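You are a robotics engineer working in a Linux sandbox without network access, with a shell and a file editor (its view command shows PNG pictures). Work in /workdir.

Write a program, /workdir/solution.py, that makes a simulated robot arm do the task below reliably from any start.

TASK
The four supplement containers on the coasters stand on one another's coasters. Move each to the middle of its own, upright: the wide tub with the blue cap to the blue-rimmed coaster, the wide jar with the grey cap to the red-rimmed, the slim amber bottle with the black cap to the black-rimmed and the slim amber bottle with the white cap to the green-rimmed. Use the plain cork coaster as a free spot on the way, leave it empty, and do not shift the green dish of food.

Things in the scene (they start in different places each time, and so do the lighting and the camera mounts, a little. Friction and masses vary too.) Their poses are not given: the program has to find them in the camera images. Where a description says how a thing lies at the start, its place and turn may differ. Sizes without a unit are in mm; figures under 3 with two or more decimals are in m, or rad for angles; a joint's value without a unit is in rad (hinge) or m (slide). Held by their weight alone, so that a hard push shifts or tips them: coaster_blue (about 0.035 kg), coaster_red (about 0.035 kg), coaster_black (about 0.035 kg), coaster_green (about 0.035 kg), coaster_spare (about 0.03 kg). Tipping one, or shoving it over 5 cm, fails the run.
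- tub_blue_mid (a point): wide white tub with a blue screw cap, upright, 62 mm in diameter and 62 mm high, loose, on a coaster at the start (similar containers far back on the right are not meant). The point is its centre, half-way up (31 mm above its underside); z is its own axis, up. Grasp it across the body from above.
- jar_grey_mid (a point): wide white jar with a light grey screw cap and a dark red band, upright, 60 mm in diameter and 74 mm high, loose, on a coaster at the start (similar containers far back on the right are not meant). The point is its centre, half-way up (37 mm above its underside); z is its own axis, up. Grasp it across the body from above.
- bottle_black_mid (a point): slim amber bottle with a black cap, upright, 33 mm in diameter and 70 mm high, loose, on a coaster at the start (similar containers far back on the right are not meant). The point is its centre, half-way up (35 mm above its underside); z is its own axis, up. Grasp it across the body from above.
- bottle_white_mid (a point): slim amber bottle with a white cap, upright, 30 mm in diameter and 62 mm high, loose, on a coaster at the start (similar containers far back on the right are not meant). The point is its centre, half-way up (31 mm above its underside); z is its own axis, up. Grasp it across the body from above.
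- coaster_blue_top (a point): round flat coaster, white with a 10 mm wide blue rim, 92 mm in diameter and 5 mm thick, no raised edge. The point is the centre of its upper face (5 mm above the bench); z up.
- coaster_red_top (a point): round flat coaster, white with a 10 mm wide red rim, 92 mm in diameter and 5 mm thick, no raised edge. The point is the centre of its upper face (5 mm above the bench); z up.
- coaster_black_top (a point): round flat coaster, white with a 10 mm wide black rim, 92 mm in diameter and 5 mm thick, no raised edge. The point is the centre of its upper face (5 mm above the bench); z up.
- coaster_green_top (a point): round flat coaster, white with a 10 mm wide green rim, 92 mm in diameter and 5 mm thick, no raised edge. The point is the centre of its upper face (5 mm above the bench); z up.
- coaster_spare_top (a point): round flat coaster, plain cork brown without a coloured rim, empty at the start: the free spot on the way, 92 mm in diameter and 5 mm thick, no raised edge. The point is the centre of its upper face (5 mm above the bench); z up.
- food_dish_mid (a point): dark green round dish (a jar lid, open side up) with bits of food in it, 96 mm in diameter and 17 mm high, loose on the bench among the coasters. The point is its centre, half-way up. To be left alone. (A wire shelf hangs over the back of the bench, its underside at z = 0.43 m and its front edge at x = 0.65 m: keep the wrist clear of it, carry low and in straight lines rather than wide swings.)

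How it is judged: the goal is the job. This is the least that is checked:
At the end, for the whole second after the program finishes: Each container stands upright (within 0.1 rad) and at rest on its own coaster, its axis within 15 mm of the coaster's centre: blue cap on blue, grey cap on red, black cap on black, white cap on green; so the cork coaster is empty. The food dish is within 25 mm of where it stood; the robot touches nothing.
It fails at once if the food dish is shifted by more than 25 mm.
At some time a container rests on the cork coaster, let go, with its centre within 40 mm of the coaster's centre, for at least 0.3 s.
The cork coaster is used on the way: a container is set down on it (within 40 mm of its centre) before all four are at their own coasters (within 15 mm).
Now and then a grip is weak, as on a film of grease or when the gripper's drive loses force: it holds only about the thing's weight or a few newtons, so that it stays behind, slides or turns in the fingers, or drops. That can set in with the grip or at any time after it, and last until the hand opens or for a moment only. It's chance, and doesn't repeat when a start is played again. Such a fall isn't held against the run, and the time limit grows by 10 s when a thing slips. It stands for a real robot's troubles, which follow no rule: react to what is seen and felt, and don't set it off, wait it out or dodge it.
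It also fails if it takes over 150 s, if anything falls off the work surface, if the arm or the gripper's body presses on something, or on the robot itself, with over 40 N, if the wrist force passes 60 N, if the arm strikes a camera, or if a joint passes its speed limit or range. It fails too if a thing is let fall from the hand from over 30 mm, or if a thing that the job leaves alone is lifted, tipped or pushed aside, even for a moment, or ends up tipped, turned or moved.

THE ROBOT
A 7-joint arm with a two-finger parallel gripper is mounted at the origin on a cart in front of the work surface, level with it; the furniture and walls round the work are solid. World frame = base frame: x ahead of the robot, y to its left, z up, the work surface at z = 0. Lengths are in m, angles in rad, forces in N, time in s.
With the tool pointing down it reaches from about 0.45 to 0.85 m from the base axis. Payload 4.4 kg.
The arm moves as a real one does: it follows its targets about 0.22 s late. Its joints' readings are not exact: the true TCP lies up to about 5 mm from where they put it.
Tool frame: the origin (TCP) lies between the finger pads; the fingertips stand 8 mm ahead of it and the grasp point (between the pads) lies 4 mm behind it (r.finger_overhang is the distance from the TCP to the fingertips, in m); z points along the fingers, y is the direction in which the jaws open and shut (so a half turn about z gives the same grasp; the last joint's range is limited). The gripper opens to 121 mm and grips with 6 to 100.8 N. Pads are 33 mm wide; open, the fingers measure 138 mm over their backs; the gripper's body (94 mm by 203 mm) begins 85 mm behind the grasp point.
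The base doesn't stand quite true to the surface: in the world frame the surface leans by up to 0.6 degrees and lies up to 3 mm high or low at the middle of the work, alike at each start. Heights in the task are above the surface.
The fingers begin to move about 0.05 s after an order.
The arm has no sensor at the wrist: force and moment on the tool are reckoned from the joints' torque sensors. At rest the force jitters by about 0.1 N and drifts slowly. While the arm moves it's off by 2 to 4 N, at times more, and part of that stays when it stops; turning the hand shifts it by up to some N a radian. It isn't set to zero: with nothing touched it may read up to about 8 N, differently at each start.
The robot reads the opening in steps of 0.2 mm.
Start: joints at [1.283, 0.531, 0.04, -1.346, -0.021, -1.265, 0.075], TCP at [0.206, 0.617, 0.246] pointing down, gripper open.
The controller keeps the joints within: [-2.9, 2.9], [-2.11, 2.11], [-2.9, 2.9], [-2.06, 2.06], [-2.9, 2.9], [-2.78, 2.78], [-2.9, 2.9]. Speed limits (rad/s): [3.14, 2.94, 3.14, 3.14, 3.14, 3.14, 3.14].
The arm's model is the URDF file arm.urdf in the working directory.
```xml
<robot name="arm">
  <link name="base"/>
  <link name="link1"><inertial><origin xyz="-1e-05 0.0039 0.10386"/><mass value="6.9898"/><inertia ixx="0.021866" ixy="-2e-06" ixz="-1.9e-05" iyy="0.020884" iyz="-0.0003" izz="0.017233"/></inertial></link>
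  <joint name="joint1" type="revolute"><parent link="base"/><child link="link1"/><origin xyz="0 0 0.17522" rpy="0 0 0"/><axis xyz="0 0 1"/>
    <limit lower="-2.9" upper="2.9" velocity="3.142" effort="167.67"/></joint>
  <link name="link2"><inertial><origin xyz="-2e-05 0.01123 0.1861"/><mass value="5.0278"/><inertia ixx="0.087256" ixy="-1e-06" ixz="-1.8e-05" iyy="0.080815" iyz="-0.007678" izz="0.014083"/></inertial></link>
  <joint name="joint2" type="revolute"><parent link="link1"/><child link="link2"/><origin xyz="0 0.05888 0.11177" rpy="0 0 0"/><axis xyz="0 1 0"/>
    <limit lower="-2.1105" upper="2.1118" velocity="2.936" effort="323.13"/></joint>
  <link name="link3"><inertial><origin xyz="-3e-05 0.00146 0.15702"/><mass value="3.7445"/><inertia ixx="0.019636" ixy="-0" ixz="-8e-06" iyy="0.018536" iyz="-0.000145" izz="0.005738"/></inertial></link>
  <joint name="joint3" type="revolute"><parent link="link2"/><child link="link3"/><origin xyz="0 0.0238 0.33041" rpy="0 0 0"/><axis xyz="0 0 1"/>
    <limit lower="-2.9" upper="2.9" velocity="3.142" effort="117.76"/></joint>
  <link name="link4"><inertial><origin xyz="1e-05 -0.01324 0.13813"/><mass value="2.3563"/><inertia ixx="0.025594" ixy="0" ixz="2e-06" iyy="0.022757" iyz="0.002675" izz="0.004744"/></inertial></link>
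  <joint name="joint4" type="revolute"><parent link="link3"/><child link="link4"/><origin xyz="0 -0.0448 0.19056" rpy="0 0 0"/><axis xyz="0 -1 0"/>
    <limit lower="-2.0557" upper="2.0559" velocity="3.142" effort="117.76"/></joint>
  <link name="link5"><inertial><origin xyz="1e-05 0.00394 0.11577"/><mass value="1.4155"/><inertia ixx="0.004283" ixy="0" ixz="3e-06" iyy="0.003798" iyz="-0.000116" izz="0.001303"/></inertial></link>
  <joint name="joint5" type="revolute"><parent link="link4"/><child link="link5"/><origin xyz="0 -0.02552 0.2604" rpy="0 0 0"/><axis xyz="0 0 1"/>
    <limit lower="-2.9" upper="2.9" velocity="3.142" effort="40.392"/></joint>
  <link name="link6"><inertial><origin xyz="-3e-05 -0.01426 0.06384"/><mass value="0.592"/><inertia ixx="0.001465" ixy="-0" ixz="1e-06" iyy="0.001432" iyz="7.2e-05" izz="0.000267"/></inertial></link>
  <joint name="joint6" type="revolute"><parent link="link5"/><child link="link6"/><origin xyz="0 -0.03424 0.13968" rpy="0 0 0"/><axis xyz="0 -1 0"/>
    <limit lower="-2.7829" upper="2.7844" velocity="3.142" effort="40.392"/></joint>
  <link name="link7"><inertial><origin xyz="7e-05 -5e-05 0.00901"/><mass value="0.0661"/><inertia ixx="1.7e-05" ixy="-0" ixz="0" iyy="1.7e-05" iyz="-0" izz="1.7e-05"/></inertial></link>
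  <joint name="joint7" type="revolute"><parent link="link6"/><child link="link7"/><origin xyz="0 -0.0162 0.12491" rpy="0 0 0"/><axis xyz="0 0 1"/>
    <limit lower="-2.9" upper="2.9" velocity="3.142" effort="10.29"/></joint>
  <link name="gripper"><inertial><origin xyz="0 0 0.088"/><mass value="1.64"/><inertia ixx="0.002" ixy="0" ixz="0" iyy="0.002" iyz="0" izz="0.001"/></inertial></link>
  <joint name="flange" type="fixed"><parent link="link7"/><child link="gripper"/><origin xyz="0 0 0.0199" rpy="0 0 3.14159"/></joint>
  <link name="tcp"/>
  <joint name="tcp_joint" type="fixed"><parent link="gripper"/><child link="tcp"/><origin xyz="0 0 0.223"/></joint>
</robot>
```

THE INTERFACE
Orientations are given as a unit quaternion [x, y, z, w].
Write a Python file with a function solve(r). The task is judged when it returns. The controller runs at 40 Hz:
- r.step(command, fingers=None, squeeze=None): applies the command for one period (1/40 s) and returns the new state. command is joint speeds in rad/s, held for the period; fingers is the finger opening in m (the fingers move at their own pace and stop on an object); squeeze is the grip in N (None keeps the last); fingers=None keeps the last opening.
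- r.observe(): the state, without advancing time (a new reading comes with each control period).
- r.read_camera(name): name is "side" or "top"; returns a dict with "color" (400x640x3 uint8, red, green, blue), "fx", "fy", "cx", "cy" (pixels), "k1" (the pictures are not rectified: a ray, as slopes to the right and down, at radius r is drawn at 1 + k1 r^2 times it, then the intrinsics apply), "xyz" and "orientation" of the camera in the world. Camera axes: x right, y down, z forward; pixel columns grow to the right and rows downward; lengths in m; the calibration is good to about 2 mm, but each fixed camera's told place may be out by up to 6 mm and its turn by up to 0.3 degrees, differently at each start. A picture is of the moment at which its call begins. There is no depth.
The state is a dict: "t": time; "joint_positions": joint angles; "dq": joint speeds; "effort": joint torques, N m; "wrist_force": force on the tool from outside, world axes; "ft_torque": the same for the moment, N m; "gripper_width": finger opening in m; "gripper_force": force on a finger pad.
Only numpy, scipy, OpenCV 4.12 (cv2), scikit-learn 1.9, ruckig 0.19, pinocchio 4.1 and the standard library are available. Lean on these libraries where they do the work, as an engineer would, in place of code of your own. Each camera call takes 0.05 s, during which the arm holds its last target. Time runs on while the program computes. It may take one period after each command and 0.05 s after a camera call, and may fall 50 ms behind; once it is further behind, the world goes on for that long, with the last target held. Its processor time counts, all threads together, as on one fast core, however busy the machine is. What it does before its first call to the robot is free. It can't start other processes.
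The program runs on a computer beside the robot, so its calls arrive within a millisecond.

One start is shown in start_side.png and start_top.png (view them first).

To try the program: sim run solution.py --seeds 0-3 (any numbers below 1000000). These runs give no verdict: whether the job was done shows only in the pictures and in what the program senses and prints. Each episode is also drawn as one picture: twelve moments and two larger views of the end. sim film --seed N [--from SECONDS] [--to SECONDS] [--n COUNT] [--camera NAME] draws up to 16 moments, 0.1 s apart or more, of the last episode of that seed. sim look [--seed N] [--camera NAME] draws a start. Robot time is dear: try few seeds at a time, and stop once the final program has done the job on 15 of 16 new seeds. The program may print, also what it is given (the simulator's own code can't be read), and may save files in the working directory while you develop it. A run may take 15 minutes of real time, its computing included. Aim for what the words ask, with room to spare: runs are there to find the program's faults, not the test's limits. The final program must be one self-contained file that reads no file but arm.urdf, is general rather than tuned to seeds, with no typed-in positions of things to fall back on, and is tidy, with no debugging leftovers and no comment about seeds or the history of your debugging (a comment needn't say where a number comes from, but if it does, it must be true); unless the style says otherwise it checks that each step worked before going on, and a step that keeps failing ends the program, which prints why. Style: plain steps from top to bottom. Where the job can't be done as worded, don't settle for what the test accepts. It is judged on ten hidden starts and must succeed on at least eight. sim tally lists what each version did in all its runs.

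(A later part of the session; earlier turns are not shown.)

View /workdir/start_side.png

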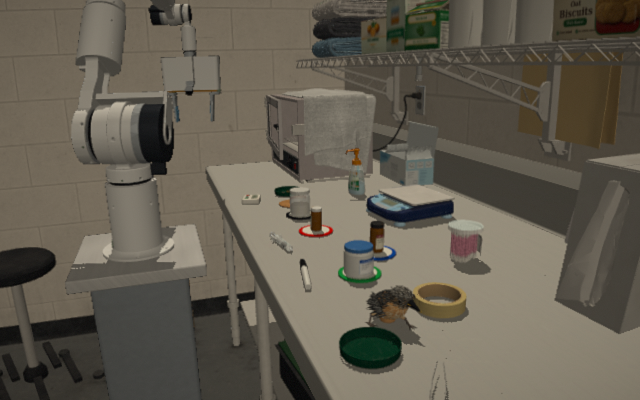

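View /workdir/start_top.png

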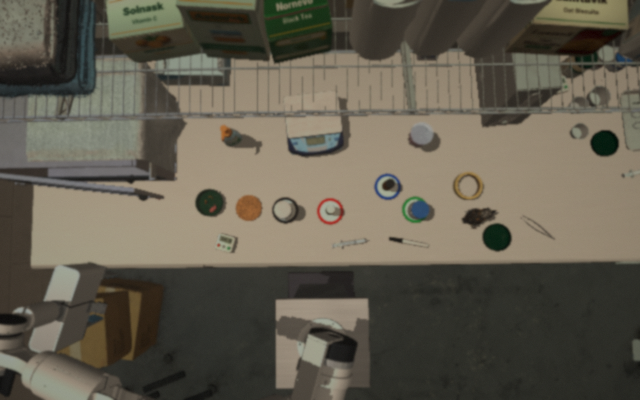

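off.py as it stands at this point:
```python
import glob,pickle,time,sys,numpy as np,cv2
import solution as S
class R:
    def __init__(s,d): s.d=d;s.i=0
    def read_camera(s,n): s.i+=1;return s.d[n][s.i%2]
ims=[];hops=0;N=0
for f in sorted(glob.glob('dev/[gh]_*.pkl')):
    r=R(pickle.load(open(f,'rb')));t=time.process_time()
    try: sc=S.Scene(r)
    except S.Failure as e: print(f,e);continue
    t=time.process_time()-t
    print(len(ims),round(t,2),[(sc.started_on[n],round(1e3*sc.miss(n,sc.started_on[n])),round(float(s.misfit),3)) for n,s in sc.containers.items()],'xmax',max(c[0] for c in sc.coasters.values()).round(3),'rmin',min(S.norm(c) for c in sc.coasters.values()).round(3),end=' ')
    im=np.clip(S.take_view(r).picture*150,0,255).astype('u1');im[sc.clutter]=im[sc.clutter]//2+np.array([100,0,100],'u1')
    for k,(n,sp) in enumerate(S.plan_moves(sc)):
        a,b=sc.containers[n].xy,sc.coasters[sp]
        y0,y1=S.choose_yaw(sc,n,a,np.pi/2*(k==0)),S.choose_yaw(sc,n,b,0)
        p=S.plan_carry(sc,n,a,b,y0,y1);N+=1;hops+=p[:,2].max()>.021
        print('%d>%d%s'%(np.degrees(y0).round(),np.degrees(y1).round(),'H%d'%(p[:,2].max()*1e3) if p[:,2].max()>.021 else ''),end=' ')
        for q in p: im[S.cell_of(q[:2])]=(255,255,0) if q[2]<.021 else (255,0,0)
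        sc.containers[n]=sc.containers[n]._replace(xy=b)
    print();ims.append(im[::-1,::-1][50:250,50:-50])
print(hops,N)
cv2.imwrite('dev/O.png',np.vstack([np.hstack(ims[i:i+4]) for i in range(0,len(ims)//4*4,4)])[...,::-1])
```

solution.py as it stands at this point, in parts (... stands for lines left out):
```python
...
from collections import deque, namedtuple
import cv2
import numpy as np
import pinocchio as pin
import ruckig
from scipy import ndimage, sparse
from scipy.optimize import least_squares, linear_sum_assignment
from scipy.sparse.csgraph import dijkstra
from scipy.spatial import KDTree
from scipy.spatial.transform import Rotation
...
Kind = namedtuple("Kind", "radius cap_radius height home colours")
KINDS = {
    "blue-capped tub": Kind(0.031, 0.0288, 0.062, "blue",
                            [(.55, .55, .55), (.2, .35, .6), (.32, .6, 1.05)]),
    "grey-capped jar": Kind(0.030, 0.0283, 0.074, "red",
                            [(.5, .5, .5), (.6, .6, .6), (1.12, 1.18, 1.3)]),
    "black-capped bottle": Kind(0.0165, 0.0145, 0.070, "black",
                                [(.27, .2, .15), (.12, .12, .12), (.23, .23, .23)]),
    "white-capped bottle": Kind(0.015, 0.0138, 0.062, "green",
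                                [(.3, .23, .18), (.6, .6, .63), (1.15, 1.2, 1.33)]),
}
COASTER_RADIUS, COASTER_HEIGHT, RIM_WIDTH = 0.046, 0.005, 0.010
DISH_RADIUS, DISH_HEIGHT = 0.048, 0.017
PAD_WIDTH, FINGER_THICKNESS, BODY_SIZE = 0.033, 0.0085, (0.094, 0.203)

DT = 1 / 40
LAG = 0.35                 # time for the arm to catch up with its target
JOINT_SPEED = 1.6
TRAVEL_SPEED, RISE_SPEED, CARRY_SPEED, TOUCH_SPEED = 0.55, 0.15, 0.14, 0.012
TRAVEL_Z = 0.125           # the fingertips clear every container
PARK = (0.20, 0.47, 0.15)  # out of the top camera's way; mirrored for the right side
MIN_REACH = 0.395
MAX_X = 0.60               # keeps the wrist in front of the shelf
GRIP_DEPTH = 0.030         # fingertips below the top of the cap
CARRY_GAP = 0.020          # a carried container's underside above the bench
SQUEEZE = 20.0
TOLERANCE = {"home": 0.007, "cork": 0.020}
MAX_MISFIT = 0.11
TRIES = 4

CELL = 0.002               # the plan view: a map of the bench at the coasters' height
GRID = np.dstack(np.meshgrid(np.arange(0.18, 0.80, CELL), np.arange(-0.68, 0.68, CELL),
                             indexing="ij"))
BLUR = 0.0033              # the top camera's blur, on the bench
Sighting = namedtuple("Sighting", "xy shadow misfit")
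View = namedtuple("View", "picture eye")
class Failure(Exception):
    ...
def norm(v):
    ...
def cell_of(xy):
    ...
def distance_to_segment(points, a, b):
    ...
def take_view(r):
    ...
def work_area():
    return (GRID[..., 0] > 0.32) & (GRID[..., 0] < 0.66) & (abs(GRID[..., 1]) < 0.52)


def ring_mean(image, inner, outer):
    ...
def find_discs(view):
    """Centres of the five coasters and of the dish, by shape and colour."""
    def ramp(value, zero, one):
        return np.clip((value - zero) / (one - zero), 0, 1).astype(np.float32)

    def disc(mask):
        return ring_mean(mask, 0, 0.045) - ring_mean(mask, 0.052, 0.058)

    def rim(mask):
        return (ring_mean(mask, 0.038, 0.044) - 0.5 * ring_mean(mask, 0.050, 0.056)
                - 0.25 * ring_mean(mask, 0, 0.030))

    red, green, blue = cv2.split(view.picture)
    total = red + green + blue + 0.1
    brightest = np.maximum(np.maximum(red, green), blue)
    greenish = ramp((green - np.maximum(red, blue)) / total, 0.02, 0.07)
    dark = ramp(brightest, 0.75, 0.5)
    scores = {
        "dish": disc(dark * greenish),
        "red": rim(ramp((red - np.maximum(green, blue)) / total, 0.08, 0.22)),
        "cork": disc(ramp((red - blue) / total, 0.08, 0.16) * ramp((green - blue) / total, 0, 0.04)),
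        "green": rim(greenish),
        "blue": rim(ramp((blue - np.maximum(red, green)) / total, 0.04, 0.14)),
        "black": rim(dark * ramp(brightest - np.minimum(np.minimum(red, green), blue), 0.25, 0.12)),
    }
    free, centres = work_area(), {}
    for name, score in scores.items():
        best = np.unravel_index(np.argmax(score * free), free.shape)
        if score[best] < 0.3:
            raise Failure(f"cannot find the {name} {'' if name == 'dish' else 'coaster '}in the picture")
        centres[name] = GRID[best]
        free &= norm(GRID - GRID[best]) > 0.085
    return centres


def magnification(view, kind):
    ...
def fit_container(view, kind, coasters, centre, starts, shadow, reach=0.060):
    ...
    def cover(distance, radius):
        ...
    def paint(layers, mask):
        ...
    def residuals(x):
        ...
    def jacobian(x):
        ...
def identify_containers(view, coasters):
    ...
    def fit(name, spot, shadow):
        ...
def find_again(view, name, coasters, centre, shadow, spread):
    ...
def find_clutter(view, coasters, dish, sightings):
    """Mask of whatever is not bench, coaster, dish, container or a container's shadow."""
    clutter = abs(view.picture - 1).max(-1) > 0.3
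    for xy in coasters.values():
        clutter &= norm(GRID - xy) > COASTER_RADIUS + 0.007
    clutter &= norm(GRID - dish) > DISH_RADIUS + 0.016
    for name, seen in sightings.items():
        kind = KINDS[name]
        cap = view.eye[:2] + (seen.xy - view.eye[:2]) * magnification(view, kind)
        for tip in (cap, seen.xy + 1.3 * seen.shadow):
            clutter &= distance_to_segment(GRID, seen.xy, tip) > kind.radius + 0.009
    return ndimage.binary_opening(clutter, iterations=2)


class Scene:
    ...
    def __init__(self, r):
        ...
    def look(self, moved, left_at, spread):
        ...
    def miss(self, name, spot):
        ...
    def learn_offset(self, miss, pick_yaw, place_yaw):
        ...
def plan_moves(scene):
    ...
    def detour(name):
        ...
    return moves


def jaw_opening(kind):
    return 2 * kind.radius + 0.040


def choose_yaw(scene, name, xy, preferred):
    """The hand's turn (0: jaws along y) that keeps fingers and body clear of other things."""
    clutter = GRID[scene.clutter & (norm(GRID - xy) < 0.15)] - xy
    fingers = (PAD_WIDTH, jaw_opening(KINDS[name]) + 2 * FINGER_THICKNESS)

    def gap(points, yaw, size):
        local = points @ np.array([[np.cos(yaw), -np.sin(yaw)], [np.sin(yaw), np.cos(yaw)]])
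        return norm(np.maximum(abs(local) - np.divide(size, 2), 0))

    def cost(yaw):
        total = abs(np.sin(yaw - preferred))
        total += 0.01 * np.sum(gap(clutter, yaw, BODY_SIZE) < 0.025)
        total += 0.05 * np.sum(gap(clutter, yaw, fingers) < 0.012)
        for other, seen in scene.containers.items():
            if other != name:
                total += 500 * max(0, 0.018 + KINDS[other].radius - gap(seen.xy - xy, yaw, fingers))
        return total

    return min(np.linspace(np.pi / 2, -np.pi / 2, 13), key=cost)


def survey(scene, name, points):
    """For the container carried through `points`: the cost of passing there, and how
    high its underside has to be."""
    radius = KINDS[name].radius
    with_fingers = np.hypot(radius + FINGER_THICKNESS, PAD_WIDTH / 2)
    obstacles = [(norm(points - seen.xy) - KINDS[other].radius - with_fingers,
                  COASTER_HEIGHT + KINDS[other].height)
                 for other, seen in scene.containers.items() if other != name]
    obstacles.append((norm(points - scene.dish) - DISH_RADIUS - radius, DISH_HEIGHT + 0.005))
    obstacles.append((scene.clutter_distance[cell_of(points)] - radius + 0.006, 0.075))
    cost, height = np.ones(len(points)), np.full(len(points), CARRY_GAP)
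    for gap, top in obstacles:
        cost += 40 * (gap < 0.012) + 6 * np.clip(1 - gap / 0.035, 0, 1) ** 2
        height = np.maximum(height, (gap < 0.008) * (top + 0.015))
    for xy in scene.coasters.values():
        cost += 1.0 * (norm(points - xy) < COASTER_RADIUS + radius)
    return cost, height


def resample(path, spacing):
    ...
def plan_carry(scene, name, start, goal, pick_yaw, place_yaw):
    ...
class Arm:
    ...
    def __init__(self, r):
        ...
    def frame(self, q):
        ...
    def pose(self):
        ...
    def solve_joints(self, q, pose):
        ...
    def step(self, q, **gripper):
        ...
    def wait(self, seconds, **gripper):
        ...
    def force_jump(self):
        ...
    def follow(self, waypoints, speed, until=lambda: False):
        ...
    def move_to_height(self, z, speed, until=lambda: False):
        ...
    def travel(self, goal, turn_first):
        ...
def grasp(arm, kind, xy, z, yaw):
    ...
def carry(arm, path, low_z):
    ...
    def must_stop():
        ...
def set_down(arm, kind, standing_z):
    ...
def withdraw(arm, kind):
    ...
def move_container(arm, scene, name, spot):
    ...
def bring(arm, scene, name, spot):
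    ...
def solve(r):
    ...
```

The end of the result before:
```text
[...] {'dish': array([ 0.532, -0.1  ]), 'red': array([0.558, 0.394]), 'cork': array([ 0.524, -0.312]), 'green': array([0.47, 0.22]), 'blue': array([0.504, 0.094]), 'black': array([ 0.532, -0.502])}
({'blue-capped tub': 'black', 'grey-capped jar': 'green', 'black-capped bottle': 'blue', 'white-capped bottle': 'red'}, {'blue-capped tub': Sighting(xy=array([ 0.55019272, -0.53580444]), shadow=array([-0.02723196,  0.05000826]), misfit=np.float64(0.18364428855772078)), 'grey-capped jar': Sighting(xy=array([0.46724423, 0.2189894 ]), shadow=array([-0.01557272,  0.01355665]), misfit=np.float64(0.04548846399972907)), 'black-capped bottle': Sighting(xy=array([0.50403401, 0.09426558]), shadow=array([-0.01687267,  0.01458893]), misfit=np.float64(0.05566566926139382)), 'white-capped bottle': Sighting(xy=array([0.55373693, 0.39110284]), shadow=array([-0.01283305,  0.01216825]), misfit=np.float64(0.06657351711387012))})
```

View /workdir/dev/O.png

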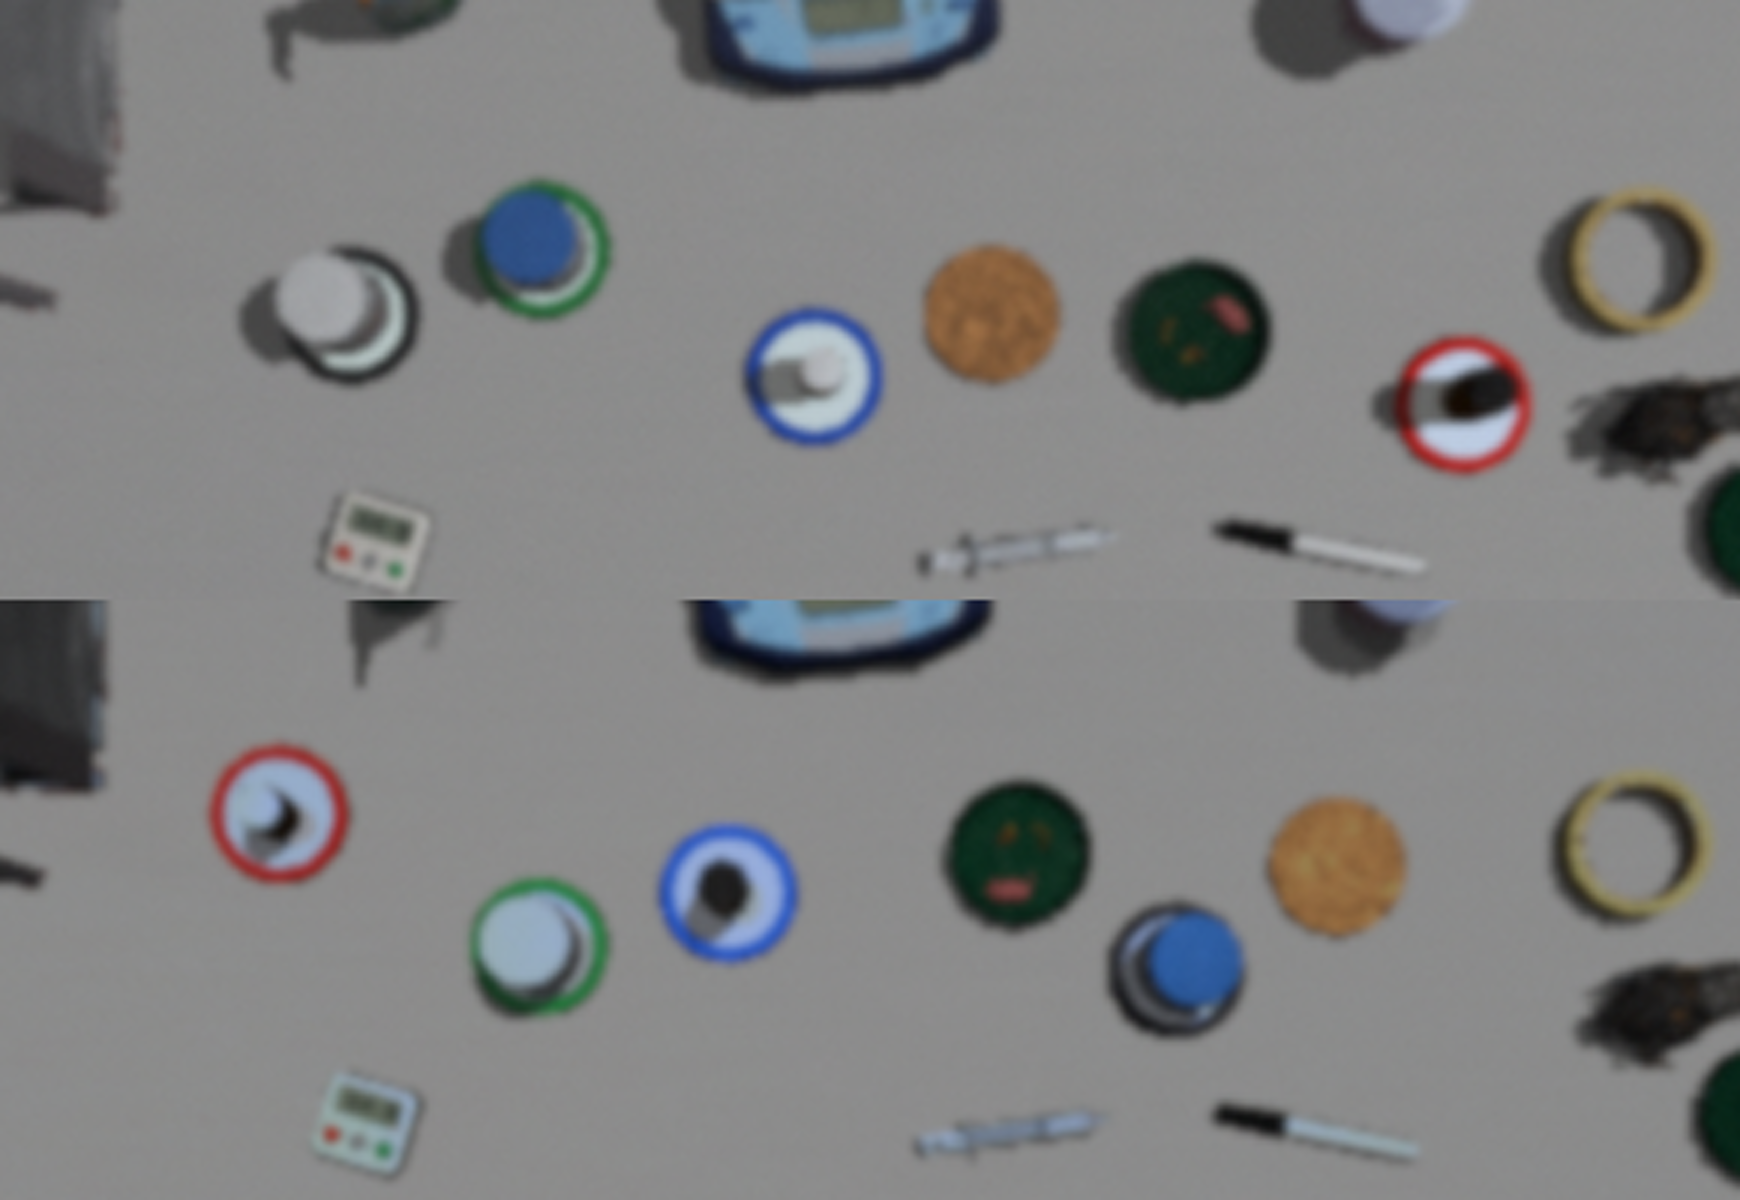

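```bash
cd /workdir; cat > c.py <<'E'
import pickle,glob,numpy as np,cv2
d=pickle.load(open(sorted(glob.glob('dev/g_*.pkl'))[0],'rb'))
a=cv2.resize(d['side'][0]['color'][80:210,255:405],None,fx=7,fy=7,interpolation=cv2.INTER_CUBIC)
b=cv2.resize(d['top'][0]['color'][90:220,110:260],None,fx=7,fy=7,interpolation=cv2.INTER_CUBIC)
cv2.imwrite('dev/Z.png',np.clip(np.hstack([a,b])[...,::-1]*1.4,0,255).astype('u1'))
E
python c.py
```

View /workdir/dev/Z.png

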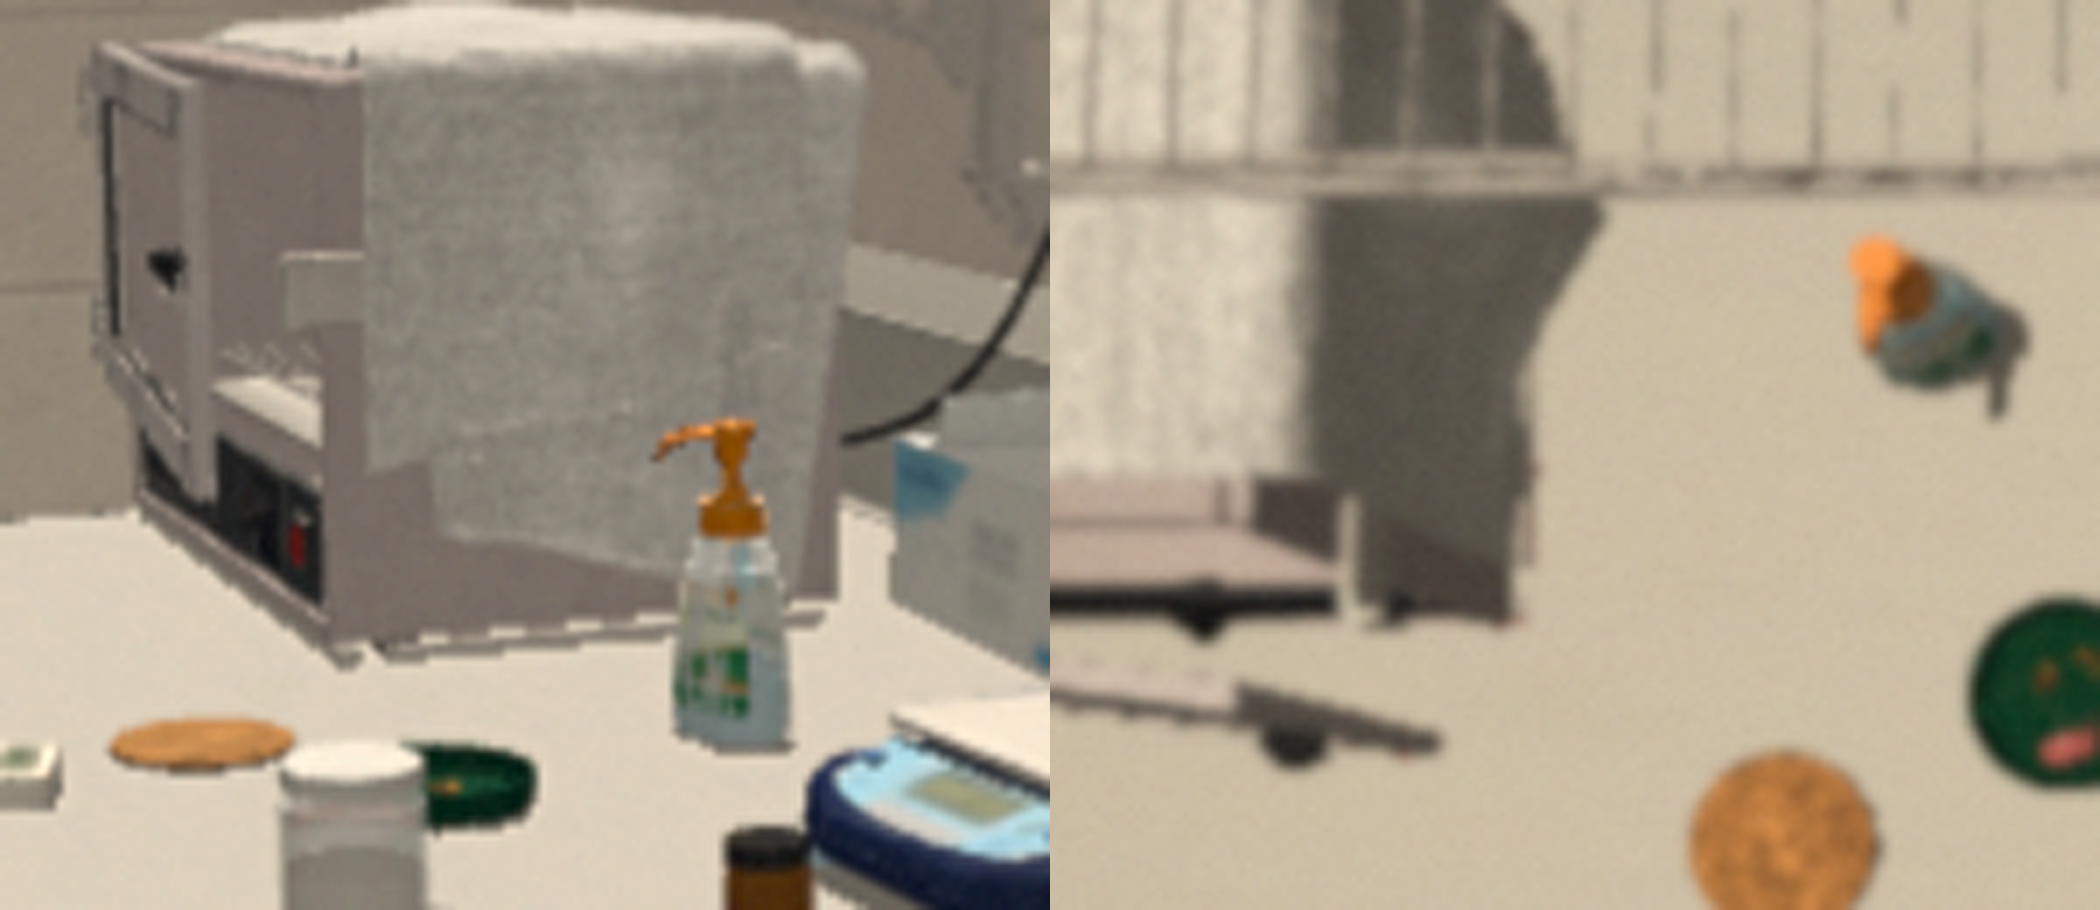

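```bash
cd /workdir; python - <<'E'
import re
s=open('solution.py').read()
def rep(a,b):
    global s
    assert s.count(a)==1,a
    s=s.replace(a,b)
rep('''PAD_WIDTH, FINGER_THICKNESS, BODY_SIZE = 0.033, 0.0085, (0.094, 0.203)
''','''PAD_WIDTH, FINGER_THICKNESS, BODY_WIDTH, BODY_LENGTH = 0.033, 0.0085, 0.094, 0.203
''')
rep('''MAX_X = 0.60               # keeps the wrist in front of the shelf
''','''MAX_X = 0.595              # keeps the wrist in front of the shelf
BODY_LIMITS = (0.63, 0.46) # x and |y| beyond which the gripper's body may meet furniture
''')
rep('''(abs(GRID[..., 1]) < 0.52)''','''(abs(GRID[..., 1]) < 0.48)''')
rep('''    scores = {
''','''    brownish = ramp((red - blue) / total, 0.08, 0.16) * ramp((green - blue) / total, 0, 0.04)
    neutral = ramp(brightest - np.minimum(np.minimum(red, green), blue), 0.25, 0.12)
    scores = {
''')
rep('''disc(ramp((red - blue) / total, 0.08, 0.16) * ramp((green - blue) / total, 0, 0.04))''','disc(brownish)')
rep('''rim(dark * ramp(brightest - np.minimum(np.minimum(red, green), blue), 0.25, 0.12))''','rim(dark * neutral) - ring_mean(brownish, 0.038, 0.052)')
rep('''    clutter = abs(view.picture - 1).max(-1) > 0.3
''','''    grey = view.picture.mean(-1)
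    thin = abs(grey - cv2.medianBlur(np.clip(100 * grey, 0, 255).astype(np.uint8), 21) / 100) > 0.12
    clutter = thin | (abs(view.picture - 1).max(-1) > 0.35)
''')
rep('''        for tip in (cap, seen.xy + 1.3 * seen.shadow):
            clutter &= distance_to_segment(GRID, seen.xy, tip) > kind.radius + 0.009
''','''        clutter &= distance_to_segment(GRID, seen.xy, cap) > kind.radius + 0.009
        shaded = distance_to_segment(GRID, seen.xy, seen.xy + 2 * seen.shadow) < kind.radius + 0.012
        clutter &= ~(shaded & (grey > 0.3))
''')
a=s.index('def choose_yaw');b=s.index('def survey')
s=s[:a]+'''def choose_yaw(scene, name, xy, preferred):
    """The hand's turn (0: jaws along y) that keeps fingers and body clear of other things."""
    clutter = GRID[scene.clutter & (norm(GRID - xy) < 0.10)]
    fingers = np.array([PAD_WIDTH / 2, jaw_opening(KINDS[name]) / 2 + FINGER_THICKNESS])

    def cost(yaw):
        axes = np.array([[np.cos(yaw), -np.sin(yaw)], [np.sin(yaw), np.cos(yaw)]])

        def gap_to_fingers(points):
            return norm(np.maximum(abs((points - xy) @ axes) - fingers, 0))

        body_reach = abs(xy) + abs(axes) @ [BODY_WIDTH / 2, BODY_LENGTH / 2]
        total = abs(abs(yaw) - preferred) + 100 * np.sum(np.maximum(body_reach - BODY_LIMITS, 0))
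        total += 0.03 * np.sum(gap_to_fingers(clutter) < 0.012)
        for other, seen in scene.containers.items():
            if other != name:
                total += 500 * max(0, 0.018 + KINDS[other].radius - gap_to_fingers(seen.xy))
        return total

    # Turned this way, the camera on the hand faces the middle of the bench.
    return min(np.copysign(np.linspace(0, np.pi / 2, 7), xy[1]), key=cost)


'''+s[b:]
open('solution.py','w').write(s)
E
cat > off2.py <<'E'
# whole program against an ideal arm, with clearances to measured furniture
import glob,pickle,numpy as np,cv2,io,contextlib,sys
import solution as S, pinocchio as pin
from scipy.spatial.transform import Rotation as Rot
from multiprocessing import Pool
d=pickle.load(open(sorted(glob.glob('dev/g_*.pkl'))[0],'rb'))
def ray(c,u,v):
    s=np.array([(u-c['cx'])/c['fx'],(v-c['cy'])/c['fy']]);s0=s.copy()
    for _ in range(9): s=s0/(1+c['k1']*s@s)
    x=Rot.from_quat(c['orientation']).apply([*s,1]);return c['xyz'],x/np.linalg.norm(x)
def tri(a,b):
    A=0;B=0
    for o,x in (ray(d['side'][0],*a),ray(d['top'][0],*b)):
        P=np.eye(3)-np.outer(x,x);A=A+P;B=B+P@o
    return np.linalg.solve(A,B)
noz,door,oven=tri((348.6,145),(227.1,140)),tri((283.6,151.4),(165,196)),tri((302,170),(175,179))
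print(noz,door,oven)
OB={'noz':(np.array([noz[:2],noz[:2]+[.03,0]]),noz[2]+.015),'oven':(np.vstack([np.linspace(door[:2],door[:2]+[.05,.3],30),np.linspace(oven[:2],oven[:2]+[.2,0],20)]),.33)}
M=pin.buildModelFromUrdf('arm.urdf');D=M.createData();F=M.getFrameId('tcp')
class R:
    finger_overhang=.008
    def __init__(s,d): s.d=d;s.i=0;s.q=np.array([1.283,0.531,0.04,-1.346,-0.021,-1.265,0.075]);s.t=0;s.w=.1;s.m={};s.dia=0;s.v=np.zeros(7)
    def read_camera(s,n): s.i+=1;return s.d[n][s.i%2]
    def observe(s): return dict(t=s.t,joint_positions=s.q,wrist_force=np.zeros(3),gripper_width=s.w,gripper_force=20)
    def lo(s,k,v): s.m[k]=min(s.m.get(k,9),round(float(v),3))
    def step(s,c,fingers=None,squeeze=None):
        s.q=s.q+c/40;s.t+=1/40
        if fingers: s.dia=fingers-.04
        if fingers is not None: s.w=fingers or s.dia
        pin.framesForwardKinematics(M,D,s.q);T=D.oMf[F]
        s.lo('-spd',-abs(c).max());s.lo('-acc',-abs(c-s.v).max()*40);s.v=c;s.lo('lim',(M.upperPositionLimit-abs(s.q)).min())
        for k,(P,h) in OB.items():
            if T.translation[2]+.089<h+.01:
                l=(P-T.translation[:2])@T.rotation[:2,:2]
                s.lo(k,min(S.norm(np.maximum(abs(l)-[.047,.1015],0)).min(),S.norm(l-[-.06,0]).min()-.02))
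        ax=D.oMi[6].rotation[:,1];e=T.translation+[0,0,.368]+.105*ax
        s.lo('shelf',.65-max(e[0],T.translation[0]-.03*ax[0])-.031*np.sqrt(1-ax[0]**2))
        return s.observe()
def look(self,moved,left_at,spread): self.containers[moved]=self.containers[moved]._replace(xy=left_at)
S.Scene.look=look
def run(f):
    r=R(pickle.load(open(f,'rb')));o=io.StringIO()
    with contextlib.redirect_stdout(o): S.solve(r)
    return round(r.t),r.m,o.getvalue().splitlines()[-1][:50]
with Pool(4) as p:
    for x in p.map(run,sorted(glob.glob('dev/[gh]_*.pkl'))): print(*x)
E
export OMP_NUM_THREADS=1; python off2.py; python off.py | cut -d']' -f2
```

View /workdir/dev/O.png

```text
[0.67207224 0.30682359 0.14258997] [0.49874943 0.51348678 0.10062255] [0.56482928 0.50929038 0.02584212]
93 {'-spd': -2.198, '-acc': -70.836, 'lim': 0.126, 'oven': 0.085, 'shelf': 0.046, 'noz': 0.102} done; mm from the middle: blue 0.0, red 0.0, black
67 {'-spd': -2.131, '-acc': -93.553, 'lim': 0.122, 'oven': 0.137, 'shelf': 0.055, 'noz': 0.126} done; mm from the middle: blue 0.0, red 0.0, black
78 {'-spd': -2.171, '-acc': -85.967, 'lim': 0.074, 'oven': 0.066, 'shelf': 0.054, 'noz': 0.104} done; mm from the middle: blue 0.0, red 0.0, black
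70 {'-spd': -2.229, '-acc': -65.808, 'lim': 0.115, 'oven': 0.04, 'shelf': 0.017, 'noz': 0.069} done; mm from the middle: blue 0.0, red 0.0, black
67 {'-spd': -2.2, '-acc': -64.444, 'lim': 0.163, 'oven': 0.0, 'shelf': 0.035, 'noz': 0.025} done; mm from the middle: blue 0.0, red 0.0, black
84 {'-spd': -2.098, '-acc': -94.036, 'lim': 0.101, 'oven': 0.083, 'shelf': 0.024, 'noz': 0.084} done; mm from the middle: blue 0.0, red 0.0, black
68 {'-spd': -2.159, '-acc': -90.792, 'lim': 0.138, 'oven': 0.043, 'shelf': 0.061, 'noz': 0.077} done; mm from the middle: blue 0.0, red 0.0, black
73 {'-spd': -2.132, '-acc': -83.314, 'lim': 0.169, 'oven': 0.028, 'shelf': 0.015, 'noz': 0.067} done; mm from the middle: blue 0.0, red 0.0, black
73 {'-spd': -2.184, '-acc': -79.195, 'lim': 0.134, 'oven': 0.04, 'shelf': 0.023, 'noz': 0.115} done; mm from the middle: blue 0.0, red 0.0, black
86 {'-spd': -2.059, '-acc': -91.762, 'lim': 0.102, 'oven': 0.028, 'shelf': 0.019, 'noz': 0.0} done; mm from the middle: blue 0.0, red 0.0, black
87 {'-spd': -2.238, '-acc': -65.936, 'lim': 0.162, 'oven': 0.057, 'shelf': 0.028, 'noz': 0.066} done; mm from the middle: blue 0.0, red 0.0, black
85 {'-spd': -2.108, '-acc': -97.008, 'lim': 0.066, 'oven': 0.034, 'shelf': 0.025, 'noz': 0.041} done; mm from the middle: blue 0.0, red 0.0, black
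89 {'-spd': -2.135, '-acc': -82.088, 'lim': 0.146, 'oven': 0.032, 'shelf': 0.023, 'noz': 0.077} done; mm from the middle: blue 0.0, red 0.0, black
82 {'-spd': -2.13, '-acc': -74.606, 'lim': 0.074, 'oven': 0.026, 'shelf': 0.076, 'noz': 0.066} done; mm from the middle: blue 0.0, red 0.0, black
91 {'-spd': -2.1, '-acc': -86.07, 'lim': 0.065, 'oven': 0.009, 'shelf': 0.019, 'noz': 0.037} done; mm from the middle: blue 0.0, red 0.0, black
83 {'-spd': -2.149, '-acc': -101.016, 'lim': 0.133, 'oven': 0.03, 'shelf': 0.013, 'noz': 0.031} done; mm from the middle: blue 0.0, red 0.0, black
70 {'-spd': -2.05, '-acc': -108.572, 'lim': 0.082, 'oven': 0.054, 'shelf': 0.04, 'noz': 0.067} done; mm from the middle: blue 0.0, red 0.0, black
90 {'-spd': -2.234, '-acc': -65.368, 'lim': 0.126, 'oven': 0.058, 'shelf': 0.013, 'noz': 0.031} done; mm from the middle: blue 0.0, red 0.0, black
84 {'-spd': -2.036, '-acc': -88.56, 'lim': 0.142, 'oven': 0.02, 'shelf': 0.041, 'noz': 0.079} done; mm from the middle: blue 0.0, red 0.0, black
72 {'-spd': -2.178, '-acc': -63.3, 'lim': 0.068, 'oven': 0.006, 'shelf': 0.019, 'noz': 0.035} done; mm from the middle: blue 0.0, red 0.0, black
70 {'-spd': -2.067, '-acc': -92.49, 'lim': 0.066, 'oven': 0.048, 'shelf': 0.016, 'noz': 0.096} done; mm from the middle: blue 0.0, red 0.0, black
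88 {'-spd': -2.129, '-acc': -94.239, 'lim': 0.099, 'oven': 0.029, 'shelf': 0.021, 'noz': 0.047} done; mm from the middle: blue 0.0, red 0.0, black
77 {'-spd': -2.126, '-acc': -74.873, 'lim': 0.13, 'oven': 0.032, 'shelf': 0.056, 'noz': 0.076} done; mm from the middle: blue 0.0, red 0.0, black
68 {'-spd': -2.14, '-acc': -83.475, 'lim': 0.105, 'oven': 0.107, 'shelf': 0.035, 'noz': 0.091} done; mm from the middle: blue 0.0, red 0.0, black
80 {'-spd': -2.196, '-acc': -71.693, 'lim': 0.119, 'oven': 0.121, 'shelf': 0.046, 'noz': 0.113} done; mm from the middle: blue 0.0, red 0.0, black
72 {'-spd': -2.164, '-acc': -83.72, 'lim': 0.073, 'oven': 0.077, 'shelf': 0.023, 'noz': 0.106} done; mm from the middle: blue 0.0, red 0.0, black
65 {'-spd': -2.084, '-acc': -99.454, 'lim': 0.089, 'oven': 0.072, 'shelf': 0.042, 'noz': 0.091} done; mm from the middle: blue 0.0, red 0.0, black
69 {'-spd': -2.098, '-acc': -90.228, 'lim': 0.074, 'oven': 0.037, 'shelf': 0.064, 'noz': 0.06} done; mm from the middle: blue 0.0, red 0.0, black
71 {'-spd': -2.127, '-acc': -89.323, 'lim': 0.079, 'oven': 0.044, 'shelf': 0.025, 'noz': 0.011} done; mm from the middle: blue 0.0, red 0.0, black
82 {'-spd': -2.198, '-acc': -71.951, 'lim': 0.109, 'oven': 0.027, 'shelf': 0.022, 'noz': 0.058} done; mm from the middle: blue 0.0, red 0.0, black
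87 {'-spd': -2.086, '-acc': -65.743, 'lim': 0.131, 'oven': 0.021, 'shelf': 0.024, 'noz': 0.076} done; mm from the middle: blue 0.0, red 0.0, black
91 {'-spd': -2.106, '-acc': -84.578, 'lim': 0.073, 'oven': 0.0, 'shelf': 0.05, 'noz': 0.067} done; mm from the middle: blue 0.0, red 0.0, black
71 {'-spd': -2.108, '-acc': -90.471, 'lim': 0.077, 'oven': 0.042, 'shelf': 0.071, 'noz': 0.143} done; mm from the middle: blue 0.0, red 0.0, black
69 {'-spd': -2.196, '-acc': -71.718, 'lim': 0.118, 'oven': 0.068, 'shelf': 0.013, 'noz': 0.031} done; mm from the middle: blue 0.0, red 0.0, black
71 {'-spd': -2.175, '-acc': -77.635, 'lim': 0.065, 'oven': 0.041, 'shelf': 0.025, 'noz': 0.043} done; mm from the middle: blue 0.0, red 0.0, black
86 {'-spd': -2.146, '-acc': -65.285, 'lim': 0.145, 'oven': 0.07, 'shelf': 0.027, 'noz': 0.07} done; mm from the middle: blue 0.0, red 0.0, black
69 {'-spd': -2.13, '-acc': -88.724, 'lim': 0.085, 'oven': 0.127, 'shelf': 0.022, 'noz': 0.163} done; mm from the middle: blue 0.0, red 0.0, black
88 {'-spd': -2.103, '-acc': -89.772, 'lim': 0.148, 'oven': 0.051, 'shelf': 0.029, 'noz': 0.052} done; mm from the middle: blue 0.0, red 0.0, black
71 {'-spd': -2.097, '-acc': -58.703, 'lim': 0.165, 'oven': 0.015, 'shelf': 0.028, 'noz': 0.053} done; mm from the middle: blue 0.0, red 0.0, black
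70 {'-spd': -2.112, '-acc': -99.055, 'lim': 0.073, 'oven': 0.12, 'shelf': 0.046, 'noz': 0.129} done; mm from the middle: blue 0.0, red 0.0, black
 xmax 0.556 rmin 0.444 90>75 0>0 75>0 -90>75 0>-90 75>0 
 xmax 0.454 rmin 0.443 -90>0 0>0 0>0 0>0 0>0 
 xmax 0.522 rmin 0.474 90>0 0>0 0>0 0>0 0>0 0>0 
 xmax 0.484 rmin 0.464 90>0 90>0 0>90 0>0 0>0 
 xmax 0.568 rmin 0.482 90>0 0>75 0>0 0>0 0>0 
 xmax 0.52 rmin 0.432 90>0 0>0 0>0 75>0 0>75 0>0 
 xmax 0.474 rmin 0.454 90>90 0>0 0>0 0>0 90>0 
 xmax 0.55 rmin 0.491 -90>0 0>0 90>0 0>90 0>0 
 xmax 0.542 rmin 0.454 0>0 0>0H94 0>0 0>0 0>0 
 xmax 0.54 rmin 0.506 90>0 0>0 0>0 90>0 0>90 0>0 
 xmax 0.534 rmin 0.482 90>0 -75>0 0>-75 0>0 0>0 0>0 
 xmax 0.486 rmin 0.462 -90>0 90>0 0>90 0>0 0>0 0>0 
 xmax 0.55 rmin 0.53 -90>0H37 90>0 0>90 0>0 0>0 0>0 
 xmax 0.526 rmin 0.444 -90>0 0>0 0>0 90>0 0>90 0>0 
 xmax 0.542 rmin 0.48 -90>-75 0>0 -75>0 0>-75H90 0>0 -75>0H90 
 xmax 0.534 rmin 0.455 -90>0 0>0 0>0 0>0H90 0>0 0>0 
 xmax 0.482 rmin 0.448 -90>0 0>0 0>0 0>0 0>0 
 xmax 0.512 rmin 0.448 90>75 0>0 75>0 0>75 0>0 75>0 
 xmax 0.518 rmin 0.467 -90>0 0>0 0>0 0>0 90>0 0>90 
 xmax 0.496 rmin 0.498 90>0 0>75 0>0 -90>0 0>-75 
 xmax 0.482 rmin 0.444 90>0 90>0 0>90 0>0 0>0 
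 xmax 0.542 rmin 0.51 -90>0 90>0 0>90 0>0 0>0 0>0 
 xmax 0.54 rmin 0.45 90>0 0>0 0>0 0>0 0>0 0>0 
 xmax 0.522 rmin 0.492 -90>0 0>-75 0>0 0>0 0>0 
 xmax 0.54 rmin 0.439 90>0 0>0 0>0 -90>0 0>-90 0>0 
 xmax 0.486 rmin 0.449 90>75 0>0 -90>0H37 0>-90 75>-15 
 xmax 0.504 rmin 0.472 -90>0 0>0 0>0 0>0 0>0 
 xmax 0.522 rmin 0.457 -90>0 90>0 0>90 0>0 0>0 
 xmax 0.51 rmin 0.497 -90>0 0>0 0>0 75>0 0>90 
 xmax 0.558 rmin 0.433 0>0 0>0 0>0 90>0 0>90 0>0 
 xmax 0.536 rmin 0.451 90>0 -90>0 0>-90 0>0 0>0 0>0 
 xmax 0.558 rmin 0.499 -90>0 0>0 0>0H90 0>0H90 0>0 0>0H90 
 xmax 0.53 rmin 0.497 -90>0 0>0 0>0 0>0 0>0 
 xmax 0.506 rmin 0.436 90>0 0>0 0>0 0>0 0>0 
 xmax 0.546 rmin 0.462 90>0 0>0 0>0 -75>0H90 0>0 
 xmax 0.508 rmin 0.465 -90>0 0>-90 0>0 0>0 0>0 0>0 
 xmax 0.506 rmin 0.462 -90>0 0>0 -90>0 0>-90 0>0 
 xmax 0.494 rmin 0.481 -90>0 0>0 0>0 0>0 -90>0 0>-90 
 xmax 0.566 rmin 0.485 90>0 0>75 -75>0 0>-75 0>0 
 xmax 0.564 rmin 0.497 -90>0 0>0 0>0 0>0 0>0 
10 220
```

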